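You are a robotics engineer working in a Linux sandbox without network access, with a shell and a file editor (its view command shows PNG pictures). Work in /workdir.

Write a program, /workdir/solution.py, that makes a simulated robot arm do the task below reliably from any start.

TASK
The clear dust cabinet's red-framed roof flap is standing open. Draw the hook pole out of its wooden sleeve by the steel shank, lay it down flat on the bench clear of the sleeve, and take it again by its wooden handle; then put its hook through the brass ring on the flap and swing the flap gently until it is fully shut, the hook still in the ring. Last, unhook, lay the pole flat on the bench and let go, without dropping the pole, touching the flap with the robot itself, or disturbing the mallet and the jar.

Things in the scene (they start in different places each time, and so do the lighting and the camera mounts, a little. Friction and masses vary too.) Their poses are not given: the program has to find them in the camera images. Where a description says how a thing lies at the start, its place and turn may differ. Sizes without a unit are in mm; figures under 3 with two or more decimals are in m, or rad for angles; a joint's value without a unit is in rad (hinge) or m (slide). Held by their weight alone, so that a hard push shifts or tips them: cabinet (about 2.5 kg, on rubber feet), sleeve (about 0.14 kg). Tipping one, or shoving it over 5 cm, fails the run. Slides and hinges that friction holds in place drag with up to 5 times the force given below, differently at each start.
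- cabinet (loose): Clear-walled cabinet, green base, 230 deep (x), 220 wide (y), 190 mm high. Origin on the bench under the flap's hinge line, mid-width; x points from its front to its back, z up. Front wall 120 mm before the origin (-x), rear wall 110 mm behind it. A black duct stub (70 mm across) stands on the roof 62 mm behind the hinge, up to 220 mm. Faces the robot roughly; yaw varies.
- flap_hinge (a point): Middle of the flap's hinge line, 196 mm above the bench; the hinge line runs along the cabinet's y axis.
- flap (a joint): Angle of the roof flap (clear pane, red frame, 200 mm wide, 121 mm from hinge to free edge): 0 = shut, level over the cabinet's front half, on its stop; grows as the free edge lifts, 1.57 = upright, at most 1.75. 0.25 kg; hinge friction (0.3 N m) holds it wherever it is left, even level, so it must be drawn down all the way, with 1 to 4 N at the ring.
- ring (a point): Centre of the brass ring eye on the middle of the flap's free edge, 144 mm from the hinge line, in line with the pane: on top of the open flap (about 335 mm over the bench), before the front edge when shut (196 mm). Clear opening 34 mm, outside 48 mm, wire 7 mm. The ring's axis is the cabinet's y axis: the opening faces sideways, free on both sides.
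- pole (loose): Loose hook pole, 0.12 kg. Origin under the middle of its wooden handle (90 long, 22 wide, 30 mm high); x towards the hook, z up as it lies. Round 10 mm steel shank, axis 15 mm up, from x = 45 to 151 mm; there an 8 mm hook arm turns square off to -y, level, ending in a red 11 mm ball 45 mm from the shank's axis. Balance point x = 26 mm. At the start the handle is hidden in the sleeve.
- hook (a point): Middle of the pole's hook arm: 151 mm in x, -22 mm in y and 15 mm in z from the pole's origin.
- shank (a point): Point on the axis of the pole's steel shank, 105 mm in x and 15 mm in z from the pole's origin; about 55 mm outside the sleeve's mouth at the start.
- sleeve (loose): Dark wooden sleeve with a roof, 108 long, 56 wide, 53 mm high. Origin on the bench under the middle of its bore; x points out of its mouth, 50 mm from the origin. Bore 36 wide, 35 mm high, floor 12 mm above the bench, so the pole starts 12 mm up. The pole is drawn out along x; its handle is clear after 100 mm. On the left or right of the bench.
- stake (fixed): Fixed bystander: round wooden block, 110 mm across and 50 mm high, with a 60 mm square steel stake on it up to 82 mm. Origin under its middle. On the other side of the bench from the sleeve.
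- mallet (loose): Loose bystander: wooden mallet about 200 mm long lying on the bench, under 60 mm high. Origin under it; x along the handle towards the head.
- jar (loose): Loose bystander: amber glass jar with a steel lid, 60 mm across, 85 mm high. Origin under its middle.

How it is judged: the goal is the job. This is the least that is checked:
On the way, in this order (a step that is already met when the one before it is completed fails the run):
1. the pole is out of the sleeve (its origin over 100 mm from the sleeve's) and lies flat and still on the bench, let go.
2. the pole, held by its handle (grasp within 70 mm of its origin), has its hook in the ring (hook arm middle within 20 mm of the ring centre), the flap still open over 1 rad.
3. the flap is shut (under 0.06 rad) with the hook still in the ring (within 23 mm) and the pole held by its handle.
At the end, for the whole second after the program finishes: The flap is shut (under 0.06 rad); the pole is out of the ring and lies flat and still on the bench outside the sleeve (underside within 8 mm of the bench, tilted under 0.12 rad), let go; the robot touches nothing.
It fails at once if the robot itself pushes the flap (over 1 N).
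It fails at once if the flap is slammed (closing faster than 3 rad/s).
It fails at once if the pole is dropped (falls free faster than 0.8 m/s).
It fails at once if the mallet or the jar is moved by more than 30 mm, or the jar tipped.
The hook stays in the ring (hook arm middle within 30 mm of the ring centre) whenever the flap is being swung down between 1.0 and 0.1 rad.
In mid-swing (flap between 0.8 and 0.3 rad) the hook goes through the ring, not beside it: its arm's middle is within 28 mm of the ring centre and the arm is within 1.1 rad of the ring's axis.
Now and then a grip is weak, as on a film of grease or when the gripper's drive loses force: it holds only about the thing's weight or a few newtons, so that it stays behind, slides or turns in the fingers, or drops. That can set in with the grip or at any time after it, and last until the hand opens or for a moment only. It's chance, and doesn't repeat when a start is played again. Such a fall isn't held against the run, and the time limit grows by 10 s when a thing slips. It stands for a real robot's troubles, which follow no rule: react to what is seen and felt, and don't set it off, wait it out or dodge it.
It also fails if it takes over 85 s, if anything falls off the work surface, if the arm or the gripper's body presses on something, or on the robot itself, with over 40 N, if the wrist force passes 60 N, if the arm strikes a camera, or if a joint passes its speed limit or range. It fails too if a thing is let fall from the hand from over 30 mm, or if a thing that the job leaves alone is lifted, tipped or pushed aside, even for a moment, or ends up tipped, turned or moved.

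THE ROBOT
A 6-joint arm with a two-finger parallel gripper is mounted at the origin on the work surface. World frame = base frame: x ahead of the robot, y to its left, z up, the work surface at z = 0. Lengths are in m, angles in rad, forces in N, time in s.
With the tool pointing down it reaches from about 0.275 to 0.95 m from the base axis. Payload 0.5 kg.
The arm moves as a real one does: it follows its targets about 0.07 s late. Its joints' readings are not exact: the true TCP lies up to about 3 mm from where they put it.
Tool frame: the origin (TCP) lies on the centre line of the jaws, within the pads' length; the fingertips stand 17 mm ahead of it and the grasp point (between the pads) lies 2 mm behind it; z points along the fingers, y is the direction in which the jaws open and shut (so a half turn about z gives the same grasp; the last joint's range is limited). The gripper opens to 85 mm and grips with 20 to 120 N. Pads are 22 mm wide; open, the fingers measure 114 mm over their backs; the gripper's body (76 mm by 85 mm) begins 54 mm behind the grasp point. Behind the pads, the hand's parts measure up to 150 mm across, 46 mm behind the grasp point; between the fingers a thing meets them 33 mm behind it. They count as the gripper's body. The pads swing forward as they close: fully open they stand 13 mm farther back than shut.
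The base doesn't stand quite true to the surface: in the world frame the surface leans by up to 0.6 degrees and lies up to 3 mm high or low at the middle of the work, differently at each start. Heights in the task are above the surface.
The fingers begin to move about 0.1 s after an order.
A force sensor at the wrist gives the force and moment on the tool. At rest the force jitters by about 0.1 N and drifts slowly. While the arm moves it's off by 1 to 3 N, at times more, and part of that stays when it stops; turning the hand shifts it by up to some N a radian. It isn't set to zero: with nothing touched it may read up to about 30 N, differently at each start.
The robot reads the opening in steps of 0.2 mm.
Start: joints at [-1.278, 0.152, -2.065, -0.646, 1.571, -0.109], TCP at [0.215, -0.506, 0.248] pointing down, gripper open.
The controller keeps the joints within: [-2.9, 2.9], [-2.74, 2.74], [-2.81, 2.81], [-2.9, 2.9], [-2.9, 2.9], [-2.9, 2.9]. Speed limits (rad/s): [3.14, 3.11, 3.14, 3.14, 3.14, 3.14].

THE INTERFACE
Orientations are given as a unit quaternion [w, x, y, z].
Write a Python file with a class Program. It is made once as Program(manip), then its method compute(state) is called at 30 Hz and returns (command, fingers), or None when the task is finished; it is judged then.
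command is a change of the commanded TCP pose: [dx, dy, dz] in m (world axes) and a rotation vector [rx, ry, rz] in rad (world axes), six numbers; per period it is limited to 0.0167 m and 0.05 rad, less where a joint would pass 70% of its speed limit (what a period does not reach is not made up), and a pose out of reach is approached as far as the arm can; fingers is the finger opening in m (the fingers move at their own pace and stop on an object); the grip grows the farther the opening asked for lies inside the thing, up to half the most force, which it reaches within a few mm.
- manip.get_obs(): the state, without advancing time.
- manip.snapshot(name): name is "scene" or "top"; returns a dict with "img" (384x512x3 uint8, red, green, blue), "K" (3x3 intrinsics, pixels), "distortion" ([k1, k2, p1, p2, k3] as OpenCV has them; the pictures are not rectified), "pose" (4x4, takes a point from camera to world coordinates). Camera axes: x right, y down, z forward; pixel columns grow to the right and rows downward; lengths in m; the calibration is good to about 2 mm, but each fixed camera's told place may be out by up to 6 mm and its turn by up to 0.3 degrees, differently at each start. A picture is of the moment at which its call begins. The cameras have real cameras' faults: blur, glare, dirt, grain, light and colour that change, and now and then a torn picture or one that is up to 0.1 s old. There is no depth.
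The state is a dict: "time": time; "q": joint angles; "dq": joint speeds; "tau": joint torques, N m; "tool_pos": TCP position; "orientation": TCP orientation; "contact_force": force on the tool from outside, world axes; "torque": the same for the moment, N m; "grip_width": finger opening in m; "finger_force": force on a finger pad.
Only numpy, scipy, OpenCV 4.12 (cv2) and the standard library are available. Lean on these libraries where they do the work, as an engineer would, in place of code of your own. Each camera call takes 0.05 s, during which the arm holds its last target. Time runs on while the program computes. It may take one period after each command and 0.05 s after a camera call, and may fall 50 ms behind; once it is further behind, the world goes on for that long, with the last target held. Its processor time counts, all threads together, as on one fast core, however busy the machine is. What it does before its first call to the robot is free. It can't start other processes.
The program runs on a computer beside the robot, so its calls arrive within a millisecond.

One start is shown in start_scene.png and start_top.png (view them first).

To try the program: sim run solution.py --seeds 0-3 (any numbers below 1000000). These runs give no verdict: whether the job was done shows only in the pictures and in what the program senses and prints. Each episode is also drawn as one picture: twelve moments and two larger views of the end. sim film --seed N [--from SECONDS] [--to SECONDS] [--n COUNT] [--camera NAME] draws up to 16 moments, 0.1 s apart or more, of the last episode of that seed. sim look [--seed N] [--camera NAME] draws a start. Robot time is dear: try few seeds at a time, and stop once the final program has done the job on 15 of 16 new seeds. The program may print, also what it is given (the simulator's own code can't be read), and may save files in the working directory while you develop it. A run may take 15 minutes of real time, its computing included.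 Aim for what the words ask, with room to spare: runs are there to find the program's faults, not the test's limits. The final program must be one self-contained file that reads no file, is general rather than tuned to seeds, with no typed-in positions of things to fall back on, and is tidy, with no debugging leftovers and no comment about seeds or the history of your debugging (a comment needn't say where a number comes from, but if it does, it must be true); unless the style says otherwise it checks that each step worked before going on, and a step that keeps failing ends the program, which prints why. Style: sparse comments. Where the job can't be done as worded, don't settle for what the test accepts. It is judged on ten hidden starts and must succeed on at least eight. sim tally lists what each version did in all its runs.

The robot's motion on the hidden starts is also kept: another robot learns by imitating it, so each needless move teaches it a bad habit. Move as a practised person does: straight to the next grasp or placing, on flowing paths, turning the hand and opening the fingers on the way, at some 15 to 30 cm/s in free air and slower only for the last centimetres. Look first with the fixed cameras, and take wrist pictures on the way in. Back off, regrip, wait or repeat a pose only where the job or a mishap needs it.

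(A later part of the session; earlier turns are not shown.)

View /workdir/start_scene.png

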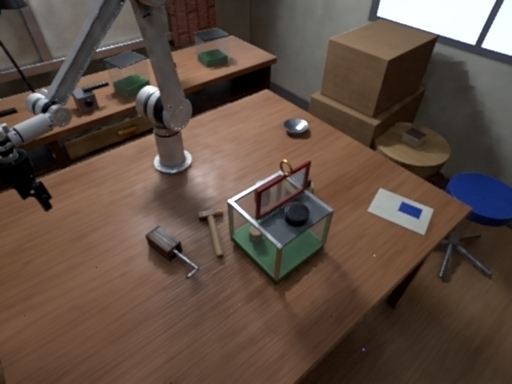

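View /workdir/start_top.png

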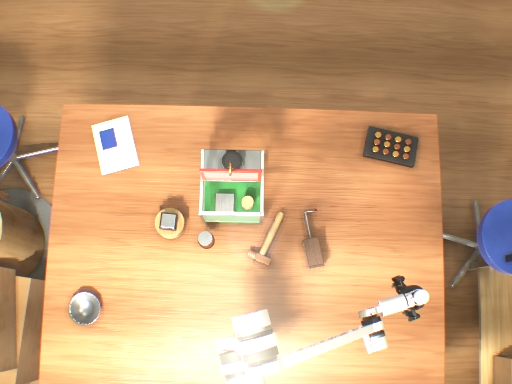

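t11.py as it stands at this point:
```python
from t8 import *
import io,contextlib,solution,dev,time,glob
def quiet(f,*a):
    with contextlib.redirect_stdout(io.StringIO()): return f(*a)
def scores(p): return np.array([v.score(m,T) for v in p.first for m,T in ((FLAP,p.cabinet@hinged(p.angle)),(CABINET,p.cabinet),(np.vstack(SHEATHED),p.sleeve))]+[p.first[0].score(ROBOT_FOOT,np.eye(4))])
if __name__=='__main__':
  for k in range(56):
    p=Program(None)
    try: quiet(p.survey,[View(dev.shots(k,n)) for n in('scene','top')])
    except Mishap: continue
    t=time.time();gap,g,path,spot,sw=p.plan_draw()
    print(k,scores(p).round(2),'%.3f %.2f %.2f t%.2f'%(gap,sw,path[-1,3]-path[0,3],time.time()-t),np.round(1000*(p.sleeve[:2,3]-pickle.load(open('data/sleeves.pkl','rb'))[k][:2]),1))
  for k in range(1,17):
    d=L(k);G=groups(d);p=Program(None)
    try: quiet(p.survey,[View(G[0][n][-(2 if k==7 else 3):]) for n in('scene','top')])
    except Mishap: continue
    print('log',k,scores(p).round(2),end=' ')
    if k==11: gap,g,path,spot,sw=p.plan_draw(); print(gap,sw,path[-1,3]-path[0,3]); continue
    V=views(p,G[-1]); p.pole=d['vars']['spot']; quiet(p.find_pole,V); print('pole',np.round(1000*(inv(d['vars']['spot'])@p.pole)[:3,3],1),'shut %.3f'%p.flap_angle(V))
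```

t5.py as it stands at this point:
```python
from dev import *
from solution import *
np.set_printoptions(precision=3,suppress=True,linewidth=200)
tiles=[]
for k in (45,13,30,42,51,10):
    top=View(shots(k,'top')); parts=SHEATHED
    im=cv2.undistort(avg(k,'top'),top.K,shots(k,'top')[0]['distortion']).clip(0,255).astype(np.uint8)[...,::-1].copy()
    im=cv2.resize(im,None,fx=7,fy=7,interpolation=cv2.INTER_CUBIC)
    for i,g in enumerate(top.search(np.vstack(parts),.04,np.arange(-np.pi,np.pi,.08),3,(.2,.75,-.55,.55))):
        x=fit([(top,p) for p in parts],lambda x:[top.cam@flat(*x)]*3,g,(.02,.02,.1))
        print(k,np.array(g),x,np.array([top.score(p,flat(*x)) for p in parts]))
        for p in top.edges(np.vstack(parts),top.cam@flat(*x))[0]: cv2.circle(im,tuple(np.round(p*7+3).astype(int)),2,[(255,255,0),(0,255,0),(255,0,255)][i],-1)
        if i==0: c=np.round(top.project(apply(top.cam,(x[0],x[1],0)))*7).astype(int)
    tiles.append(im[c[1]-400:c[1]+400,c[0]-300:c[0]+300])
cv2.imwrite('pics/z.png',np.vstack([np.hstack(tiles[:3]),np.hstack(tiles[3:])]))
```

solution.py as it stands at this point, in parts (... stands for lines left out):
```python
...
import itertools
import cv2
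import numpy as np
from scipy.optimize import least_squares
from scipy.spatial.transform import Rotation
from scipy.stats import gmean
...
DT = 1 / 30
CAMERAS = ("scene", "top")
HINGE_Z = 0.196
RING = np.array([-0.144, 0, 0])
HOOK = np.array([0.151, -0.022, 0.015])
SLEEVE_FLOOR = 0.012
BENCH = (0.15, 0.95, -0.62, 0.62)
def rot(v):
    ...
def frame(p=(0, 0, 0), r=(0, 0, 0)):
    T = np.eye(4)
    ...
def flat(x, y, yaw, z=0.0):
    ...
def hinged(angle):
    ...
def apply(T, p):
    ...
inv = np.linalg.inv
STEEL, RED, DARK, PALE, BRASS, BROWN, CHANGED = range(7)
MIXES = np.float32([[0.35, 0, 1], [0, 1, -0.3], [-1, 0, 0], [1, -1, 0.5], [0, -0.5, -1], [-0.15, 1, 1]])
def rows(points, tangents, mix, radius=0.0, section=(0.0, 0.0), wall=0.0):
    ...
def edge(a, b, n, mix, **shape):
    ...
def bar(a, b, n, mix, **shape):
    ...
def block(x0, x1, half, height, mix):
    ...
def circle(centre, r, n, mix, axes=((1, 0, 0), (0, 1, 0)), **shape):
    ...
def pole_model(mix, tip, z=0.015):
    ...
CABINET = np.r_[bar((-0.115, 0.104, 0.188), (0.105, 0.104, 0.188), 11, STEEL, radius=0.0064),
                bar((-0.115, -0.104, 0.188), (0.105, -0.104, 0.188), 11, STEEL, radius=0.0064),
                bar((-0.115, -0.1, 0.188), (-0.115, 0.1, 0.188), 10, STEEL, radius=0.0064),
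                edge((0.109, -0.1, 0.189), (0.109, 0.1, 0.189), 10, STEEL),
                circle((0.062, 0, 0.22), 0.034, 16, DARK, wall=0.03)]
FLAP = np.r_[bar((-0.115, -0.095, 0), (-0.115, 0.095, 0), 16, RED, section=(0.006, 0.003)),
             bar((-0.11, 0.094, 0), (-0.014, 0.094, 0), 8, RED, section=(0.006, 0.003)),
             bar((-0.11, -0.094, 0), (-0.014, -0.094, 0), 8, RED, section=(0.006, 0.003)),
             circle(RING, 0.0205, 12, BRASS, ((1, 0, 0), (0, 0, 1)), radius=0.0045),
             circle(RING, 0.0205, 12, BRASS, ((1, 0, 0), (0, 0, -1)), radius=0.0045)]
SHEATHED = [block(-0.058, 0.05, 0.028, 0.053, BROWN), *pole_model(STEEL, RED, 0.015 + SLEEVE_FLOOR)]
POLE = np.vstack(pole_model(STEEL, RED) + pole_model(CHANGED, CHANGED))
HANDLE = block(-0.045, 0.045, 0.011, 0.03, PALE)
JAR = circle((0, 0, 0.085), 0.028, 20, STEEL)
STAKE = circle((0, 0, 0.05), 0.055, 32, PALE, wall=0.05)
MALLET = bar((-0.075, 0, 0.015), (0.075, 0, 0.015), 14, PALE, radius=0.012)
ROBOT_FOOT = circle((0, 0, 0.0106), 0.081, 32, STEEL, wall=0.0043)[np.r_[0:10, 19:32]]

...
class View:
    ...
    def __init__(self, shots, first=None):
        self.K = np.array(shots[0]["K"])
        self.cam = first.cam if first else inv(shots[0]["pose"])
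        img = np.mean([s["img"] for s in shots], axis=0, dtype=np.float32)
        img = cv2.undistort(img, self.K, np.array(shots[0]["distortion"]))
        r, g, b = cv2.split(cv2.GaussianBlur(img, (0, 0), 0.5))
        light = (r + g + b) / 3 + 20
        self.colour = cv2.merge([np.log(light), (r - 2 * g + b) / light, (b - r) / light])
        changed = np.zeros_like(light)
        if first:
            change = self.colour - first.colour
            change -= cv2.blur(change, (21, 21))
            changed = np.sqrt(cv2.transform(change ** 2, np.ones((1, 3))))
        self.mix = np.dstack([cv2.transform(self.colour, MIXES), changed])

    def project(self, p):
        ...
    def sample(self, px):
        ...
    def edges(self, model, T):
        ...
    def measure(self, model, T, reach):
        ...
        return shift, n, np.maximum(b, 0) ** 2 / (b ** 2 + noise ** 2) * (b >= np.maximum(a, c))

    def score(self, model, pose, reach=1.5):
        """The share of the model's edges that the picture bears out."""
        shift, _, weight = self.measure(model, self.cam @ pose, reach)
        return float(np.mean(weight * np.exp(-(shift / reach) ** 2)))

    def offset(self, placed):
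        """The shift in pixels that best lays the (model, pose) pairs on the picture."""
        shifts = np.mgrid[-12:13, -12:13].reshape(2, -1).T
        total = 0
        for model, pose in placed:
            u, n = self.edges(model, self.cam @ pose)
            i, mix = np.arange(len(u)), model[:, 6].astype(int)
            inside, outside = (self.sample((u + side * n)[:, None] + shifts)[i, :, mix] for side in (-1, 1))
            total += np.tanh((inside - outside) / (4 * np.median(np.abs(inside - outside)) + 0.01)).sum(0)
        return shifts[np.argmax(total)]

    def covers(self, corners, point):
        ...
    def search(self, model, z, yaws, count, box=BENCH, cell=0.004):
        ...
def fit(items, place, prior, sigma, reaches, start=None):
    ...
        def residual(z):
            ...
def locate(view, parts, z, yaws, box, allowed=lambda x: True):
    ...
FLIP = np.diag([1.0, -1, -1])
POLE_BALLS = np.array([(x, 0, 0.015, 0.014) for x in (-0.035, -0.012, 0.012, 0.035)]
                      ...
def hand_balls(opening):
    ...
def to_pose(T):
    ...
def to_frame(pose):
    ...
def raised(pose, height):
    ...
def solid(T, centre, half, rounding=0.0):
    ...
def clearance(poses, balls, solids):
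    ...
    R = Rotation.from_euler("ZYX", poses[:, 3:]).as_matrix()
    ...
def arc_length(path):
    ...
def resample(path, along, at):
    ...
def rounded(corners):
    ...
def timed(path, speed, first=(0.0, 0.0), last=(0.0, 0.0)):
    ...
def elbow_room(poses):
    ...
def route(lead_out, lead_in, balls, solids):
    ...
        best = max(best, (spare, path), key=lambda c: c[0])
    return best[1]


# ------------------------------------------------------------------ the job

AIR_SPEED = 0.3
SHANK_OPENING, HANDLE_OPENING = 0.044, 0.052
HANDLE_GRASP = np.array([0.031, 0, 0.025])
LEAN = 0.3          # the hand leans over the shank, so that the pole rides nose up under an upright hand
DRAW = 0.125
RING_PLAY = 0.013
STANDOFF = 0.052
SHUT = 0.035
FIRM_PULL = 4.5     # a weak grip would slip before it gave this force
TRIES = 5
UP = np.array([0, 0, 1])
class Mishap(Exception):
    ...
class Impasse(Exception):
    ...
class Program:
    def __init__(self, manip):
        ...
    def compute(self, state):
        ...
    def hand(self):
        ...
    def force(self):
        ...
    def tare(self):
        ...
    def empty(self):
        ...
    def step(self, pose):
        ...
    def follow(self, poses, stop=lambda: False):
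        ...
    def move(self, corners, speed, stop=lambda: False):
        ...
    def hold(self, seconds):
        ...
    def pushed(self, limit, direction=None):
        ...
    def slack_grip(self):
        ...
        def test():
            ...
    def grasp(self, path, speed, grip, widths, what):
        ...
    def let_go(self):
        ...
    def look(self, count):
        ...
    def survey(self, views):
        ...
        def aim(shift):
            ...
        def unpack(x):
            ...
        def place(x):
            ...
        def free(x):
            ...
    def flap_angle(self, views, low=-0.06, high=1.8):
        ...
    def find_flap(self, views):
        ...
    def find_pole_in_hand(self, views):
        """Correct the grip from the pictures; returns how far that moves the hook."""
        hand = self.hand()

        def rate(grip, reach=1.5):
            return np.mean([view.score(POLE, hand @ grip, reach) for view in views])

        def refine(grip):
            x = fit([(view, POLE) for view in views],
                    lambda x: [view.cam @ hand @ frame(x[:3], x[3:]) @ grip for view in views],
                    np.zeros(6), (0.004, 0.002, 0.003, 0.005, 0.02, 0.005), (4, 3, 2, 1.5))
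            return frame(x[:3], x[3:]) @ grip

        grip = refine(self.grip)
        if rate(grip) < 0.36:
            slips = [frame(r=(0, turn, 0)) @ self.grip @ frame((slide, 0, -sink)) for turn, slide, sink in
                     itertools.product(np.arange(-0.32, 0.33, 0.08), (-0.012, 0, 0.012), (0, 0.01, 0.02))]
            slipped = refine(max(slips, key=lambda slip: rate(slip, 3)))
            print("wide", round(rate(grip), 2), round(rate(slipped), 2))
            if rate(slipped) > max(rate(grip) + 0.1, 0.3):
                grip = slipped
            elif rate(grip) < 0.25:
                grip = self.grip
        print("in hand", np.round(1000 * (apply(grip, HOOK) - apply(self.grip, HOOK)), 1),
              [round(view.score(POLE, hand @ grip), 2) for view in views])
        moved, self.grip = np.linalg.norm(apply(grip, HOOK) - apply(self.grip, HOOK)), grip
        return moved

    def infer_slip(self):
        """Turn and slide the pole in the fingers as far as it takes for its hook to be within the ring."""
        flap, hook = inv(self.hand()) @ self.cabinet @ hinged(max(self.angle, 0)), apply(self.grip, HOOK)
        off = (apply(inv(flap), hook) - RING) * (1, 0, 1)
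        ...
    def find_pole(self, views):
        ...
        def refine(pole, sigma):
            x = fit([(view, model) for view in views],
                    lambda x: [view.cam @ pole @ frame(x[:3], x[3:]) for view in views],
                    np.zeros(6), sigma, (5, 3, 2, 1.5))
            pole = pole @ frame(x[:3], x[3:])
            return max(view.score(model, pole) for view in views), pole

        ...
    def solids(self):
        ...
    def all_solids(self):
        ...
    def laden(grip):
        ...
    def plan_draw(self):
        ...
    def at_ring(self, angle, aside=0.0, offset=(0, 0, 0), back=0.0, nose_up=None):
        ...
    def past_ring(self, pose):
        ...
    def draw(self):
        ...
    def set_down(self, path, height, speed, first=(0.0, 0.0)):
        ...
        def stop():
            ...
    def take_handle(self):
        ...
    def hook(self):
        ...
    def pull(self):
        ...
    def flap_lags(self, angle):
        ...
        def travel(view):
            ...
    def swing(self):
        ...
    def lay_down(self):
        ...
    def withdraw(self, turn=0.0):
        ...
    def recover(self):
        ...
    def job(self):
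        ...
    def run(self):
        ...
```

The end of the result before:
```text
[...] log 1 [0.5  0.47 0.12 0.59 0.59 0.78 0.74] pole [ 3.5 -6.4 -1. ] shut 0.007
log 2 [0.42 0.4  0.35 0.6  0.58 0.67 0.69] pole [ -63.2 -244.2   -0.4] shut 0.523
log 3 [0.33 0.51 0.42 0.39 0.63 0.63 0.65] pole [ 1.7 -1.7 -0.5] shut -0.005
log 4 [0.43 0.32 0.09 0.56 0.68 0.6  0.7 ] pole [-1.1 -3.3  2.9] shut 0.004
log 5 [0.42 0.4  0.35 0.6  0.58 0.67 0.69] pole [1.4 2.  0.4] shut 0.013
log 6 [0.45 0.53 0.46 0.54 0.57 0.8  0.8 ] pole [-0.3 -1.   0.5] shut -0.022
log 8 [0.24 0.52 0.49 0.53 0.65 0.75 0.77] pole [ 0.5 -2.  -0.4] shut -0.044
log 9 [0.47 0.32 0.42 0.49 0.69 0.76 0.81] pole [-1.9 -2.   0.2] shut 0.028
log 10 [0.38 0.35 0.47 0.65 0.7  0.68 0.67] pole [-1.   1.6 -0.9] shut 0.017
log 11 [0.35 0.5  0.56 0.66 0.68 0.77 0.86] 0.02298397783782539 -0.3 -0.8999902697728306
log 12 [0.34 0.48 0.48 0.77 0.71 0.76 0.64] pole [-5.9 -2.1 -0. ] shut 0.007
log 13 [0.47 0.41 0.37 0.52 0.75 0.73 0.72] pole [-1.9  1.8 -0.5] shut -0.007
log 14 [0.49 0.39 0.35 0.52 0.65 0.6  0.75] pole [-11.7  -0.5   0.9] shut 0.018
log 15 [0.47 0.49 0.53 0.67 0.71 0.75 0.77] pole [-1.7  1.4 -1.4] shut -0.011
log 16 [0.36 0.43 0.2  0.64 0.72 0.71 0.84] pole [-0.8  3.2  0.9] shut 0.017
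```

```bash
cd /workdir; cat > t12.py <<'E'
from t11 import *
tiles=[]
for k in map(int,sys.argv[1:]):
    d=L(k);G=groups(d);p=Program(None)
    try: quiet(p.survey,[View(G[0][n][-(2 if k==7 else 3):]) for n in('scene','top')])
    except Mishap: continue
    for g in G[1:]:
        ph=min(d['st'],key=lambda s:abs(s['time']-g['st']['time']+.03))['ph']
        if 'hook' not in ph or 'top' not in g: continue
        p.state=g['st']; p.grip=g0=inv(frame(HANDLE_GRASP,(0,LEAN,0))); V=views(p,g); print(k,end=' '); p.find_pole_in_hand(V); col=[]
        for v,n in zip(V,('scene','top')):
            im=cv2.undistort(np.mean([s['img'] for s in g[n]],0).astype(np.uint8),v.K,g[n][0]['distortion'])[...,::-1]
            T=v.cam@p.hand()@p.grip; c=v.project(apply(T,(.11,-.01,.015))); f=4.5 if n=='scene' else 5.5
            for im in (im,np.repeat((v.mix[...,CHANGED]*400).clip(0,255).astype(np.uint8)[...,None],3,2)):
                im=cv2.warpAffine(im,np.array([[f,0,140-f*c[0]],[0,f,140-f*c[1]]]),(280,280),flags=cv2.INTER_CUBIC)
                for q in v.edges(POLE[:40],T)[0]: im[tuple(np.round((q-c)*f+140).astype(int).clip(0,279)[::-1])]=(255,255,0)
                cv2.putText(im,str(k),(5,20),0,.6,(0,0,255),2); col.append(im)
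        tiles.append(np.vstack(col))
while len(tiles)%8: tiles.append(0*tiles[0])
cv2.imwrite('pics/z.png',np.vstack([np.hstack(tiles[i:i+8]) for i in range(0,len(tiles),8)]))
E
python3 t12.py 1 3 4 5 6 12 13 15; python3 t12.py 8 9 10 14 16 15 4
```

View /workdir/pics/z.png

```text
1 in hand [-0.1  1.6 -0.4] [0.37, 0.49]
3 in hand [-1.6  1.  -2.5] [0.41, 0.43]
4 in hand [ 0.4 -1.8  1.8] [0.35, 0.45]
5 in hand [-3.9 -2.  -1.2] [0.42, 0.51]
6 in hand [-0.3  2.3 -0.7] [0.36, 0.49]
12 in hand [ 1.9 -0.3  9.9] [0.44, 0.54]
13 in hand [-1.1 -2.   0.3] [0.27, 0.55]
15 in hand [-0.1  0.3  4. ] [0.31, 0.47]
8 in hand [-3.2  5.2 -0.5] [0.33, 0.58]
9 in hand [ 0.7  0.8 -1.3] [0.32, 0.4]
10 wide 0.31 0.34
in hand [ 0.8 -5.4 -2.3] [0.22, 0.4]
14 wide 0.23 0.3
in hand [0. 0. 0.] [0.17, 0.24]
16 wide 0.25 0.35
in hand [-19.3  -3.    0.7] [0.27, 0.44]
16 in hand [-0.3 -3.5 -1.7] [0.33, 0.49]
15 in hand [-0.1  0.3  4. ] [0.31, 0.47]
4 in hand [ 0.4 -1.8  1.8] [0.35, 0.45]
```

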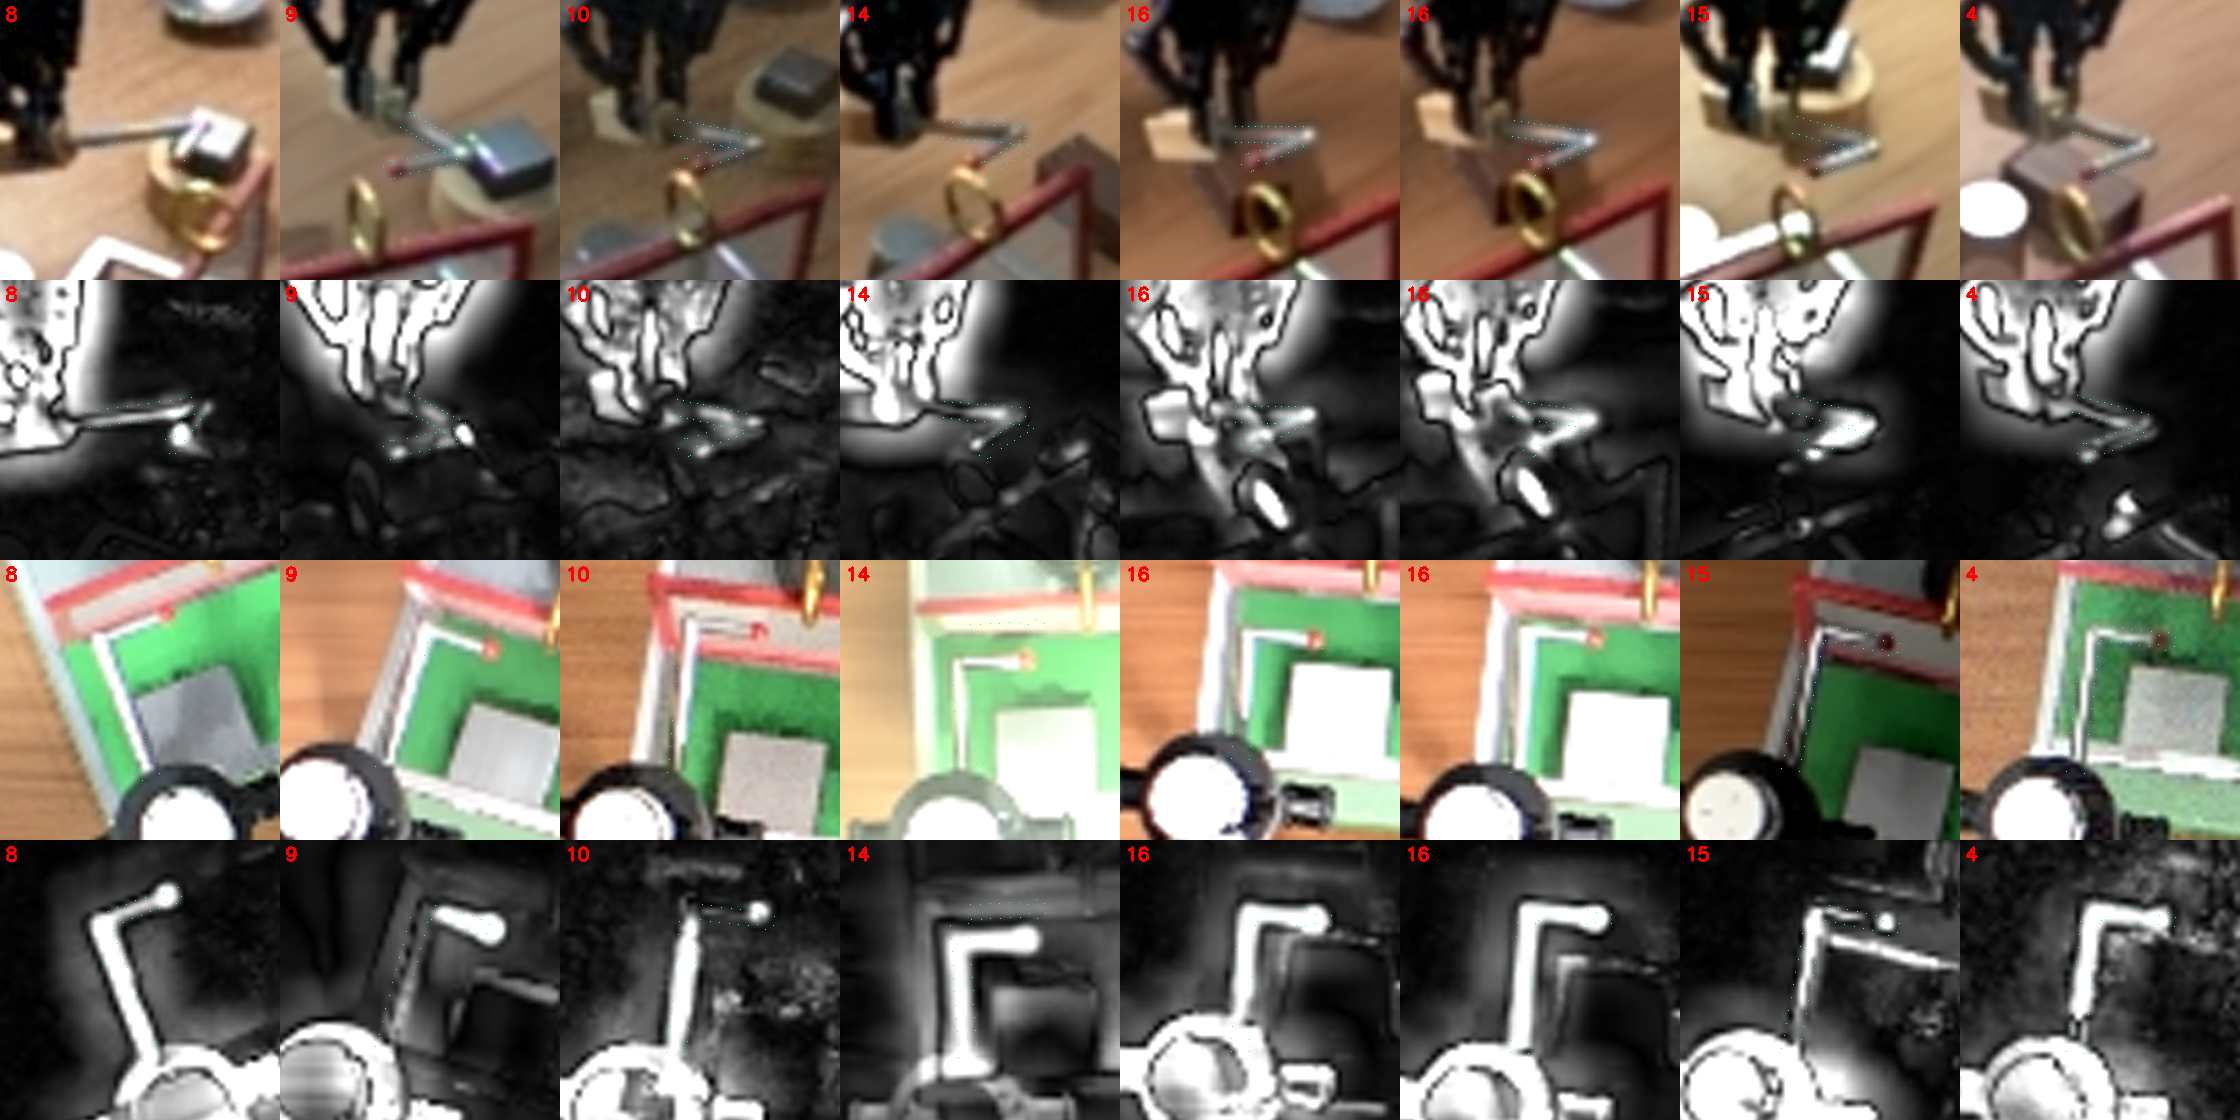

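```bash
cd /workdir; python3 - <<'E'
s=open('solution.py').read()
def rep(a,b):
    global s
    assert s.count(a)==1,(a,s.count(a)); s=s.replace(a,b)
def between(a,b,new):
    global s
    i=s.index(a); j=s.index(b,i); s=s[:i]+new+s[j:]
rep("            change -= cv2.blur(change, (21, 21))\n","""            lighting = cv2.medianBlur(cv2.resize(change, None, fx=0.25, fy=0.25, interpolation=cv2.INTER_AREA), 5)
            change -= cv2.resize(lighting, change.shape[1::-1])
""")
rep("POLE = np.vstack(pole_model(STEEL, RED) + pole_model(CHANGED, CHANGED))","POLE_PARTS = list(zip(pole_model(STEEL, RED), pole_model(CHANGED, CHANGED)))\nPOLE = np.vstack(sum(POLE_PARTS, ()))")
rep('''    def offset(self''','''    def pole_score(self, pose, reach=1.5):
        """Both the shank and the hook must show, each as steel or as new in the picture."""
        return np.sqrt(np.prod([max(self.score(model, pose, reach) for model in part) for part in POLE_PARTS]))

    def offset(self''')
rep("np.mean([view.score(POLE, hand @ grip, reach) for view in views])","np.mean([view.pole_score(hand @ grip, reach) for view in views])")
between("        grip = refine(self.grip)\n","        moved, self.grip =",'''        grip = refine(self.grip)
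        if rate(grip) < 0.42:
            slips = [frame(r=(0, turn, 0)) @ self.grip @ frame((slide, 0, -sink)) for turn, slide, sink in
                     itertools.product(np.arange(-0.32, 0.33, 0.08), np.arange(-0.03, 0.021, 0.01), (0, 0.012))]
            slips.sort(key=lambda slip: -rate(slip, 3))
            slipped = max(map(refine, slips[:3]), key=rate)
            print("wide", round(rate(grip), 2), round(rate(slipped), 2))
            if rate(slipped) > max(rate(grip) + 0.08, 0.35):
                grip = slipped
            elif rate(grip) < 0.27:
                grip = self.grip
        print("in hand", np.round(1000 * (apply(grip, HOOK) - apply(self.grip, HOOK)), 1),
              np.round([view.pole_score(hand @ grip) for view in views], 2))
''')
rep("return max(view.score(model, pole) for view in views), pole","return max(view.pole_score(pole) for view in views), pole")
rep("SHANK_OPENING, HANDLE_OPENING = 0.044, 0.052","SHANK_OPENING, HANDLE_OPENING = 0.048, 0.054")
open('solution.py','w').write(s)
E
python3 t12.py 1 2 3 4 5 6 12 13 15 8 9 10 14 16; cat > t13.py <<'E'
from t11 import *
for k in range(1,17):
    d=L(k);G=groups(d);p=Program(None)
    try: quiet(p.survey,[View(G[0][n][-(2 if k==7 else 3):]) for n in('scene','top')])
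    except Mishap: continue
    if k==11: continue
    V=views(p,G[-1]); p.pole=d['vars']['spot']; print(k,end=' '); p.find_pole(V)
    p.pole=flat(.3,0,2); t=time.time(); p.find_pole(V); print('      ',np.round(1000*(inv(d['vars']['spot'])@p.pole)[:3,3],1),round(time.time()-t,2))
E
python3 t13.py
```

```text
1 in hand [-0.2  1.2 -1. ] [0.54 0.76]
2 in hand [-4.2 -2.3 -1.5] [0.43 0.72]
2 in hand [-2.3 -2.   3.4] [0.41 0.75]
3 in hand [-1.5  0.8 -3. ] [0.58 0.54]
4 in hand [ 0.5 -2.   1.5] [0.46 0.72]
5 in hand [-3.8 -2.2 -1.2] [0.48 0.76]
6 in hand [-0.2  2.  -1.3] [0.56 0.53]
12 in hand [ 1.9 -0.5 10.1] [0.48 0.68]
13 in hand [-1.  -2.5 -0. ] [0.28 0.74]
15 in hand [-0.2 -0.3  4.1] [0.38 0.53]
8 in hand [-3.2  5.2 -0.5] [0.44 0.91]
9 in hand [ 0.8  0.7 -1.4] [0.37 0.47]
10 wide 0.4 0.41
in hand [ 1.9 -5.4 -2. ] [0.24 0.55]
14 wide 0.27 0.5
in hand [-17.5   2.7  -4.8] [0.42 0.57]
16 wide 0.25 0.51
in hand [-19.6  -2.8   0.5] [0.3  0.71]
16 in hand [-0.  -3.5 -1.6] [0.36 0.82]
1 pole 0.78 [ 4.2 -5.  -1.2]
pole 0.1 [-1.5 -3.4  0.2]
searched 0.77 [ 0.517  0.214 -0.001]
       [  2.9 -11.2  -1.1] 0.45
2 pole 0.17 [-0.2  2.4  0.3]
searched 0.62 [0.44  0.283 0.012]
pole 0.22 [-2.  -0.   0.1]
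searched 0.62 [0.44  0.283 0.012]
       [-124.3    0.9   11.1] 0.39
3 pole 0.59 [ 1.8 -1.6 -0.5]
pole 0.13 [-1.1 -0.9  0.3]
searched 0.59 [ 0.583  0.378 -0.002]
       [ 1.6 -2.1 -0.3] 0.38
4 pole 0.76 [-0.3 -3.6  2.5]
pole 0.08 [-0.7 -0.5  0.4]
searched 0.76 [0.586 0.224 0.002]
       [-1.  -4.1  2.4] 0.38
5 pole 0.76 [2.1 1.4 0.4]
pole 0.09 [6.  3.8 0.1]
searched 0.76 [0.556 0.236 0.001]
       [1.2 1.7 0.3] 0.37
6 pole 0.76 [-0.3 -0.9  0.5]
pole 0.14 [-0.2  2.   0. ]
searched 0.73 [ 0.603 -0.256  0.001]
       [-0.1  0.2  0.6] 0.46
8 pole 0.88 [ 1.5 -1.4 -0.5]
pole 0.12 [-1.1 -6.2  0.2]
searched 0.88 [ 0.638 -0.193 -0.001]
       [ 0.4 -2.1 -0.5] 0.36
9 pole 0.84 [-0.9 -2.5  0.1]
pole 0.09 [ 4.1 -3.5  0. ]
searched 0.85 [ 0.465 -0.237  0.001]
       [-1.9 -2.2  0.2] 0.35
10 pole 0.81 [-1.3  1.3 -0.9]
pole 0.11 [ 3.4 -4.5 -0.2]
searched 0.81 [ 0.567 -0.377  0.001]
       [-1.   1.5 -0.6] 0.37
12 pole 0.79 [-6.1 -1.1 -0. ]
pole 0.09 [ 0.3 -3.  -0. ]
searched 0.79 [ 0.567 -0.342 -0.002]
       [-5.9 -2.1 -0. ] 0.36
13 pole 0.73 [-2.1  1.6 -0.5]
pole 0.09 [1.7 2.2 0.1]
searched 0.73 [ 0.505  0.384 -0.001]
       [-2.   1.6 -0.6] 0.36
14 pole 0.75 [-11.7  -0.9   0.9]
pole 0.09 [-3.6  2.4 -0. ]
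searched 0.75 [0.58  0.37  0.001]
       [-11.9  -1.    1.8] 0.37
15 pole 0.74 [-1.5  1.7 -1.4]
pole 0.07 [-1.5  0.2  0.2]
searched 0.75 [ 0.636 -0.221 -0.   ]
       [-2.1 -0.3 -1.3] 0.37
16 pole 0.75 [-0.1  3.3  1. ]
pole 0.21 [-5.5  5.9  0.1]
searched 0.74 [ 0.441  0.271 -0.001]
       [-0.6  3.7  0.1] 0.37
```

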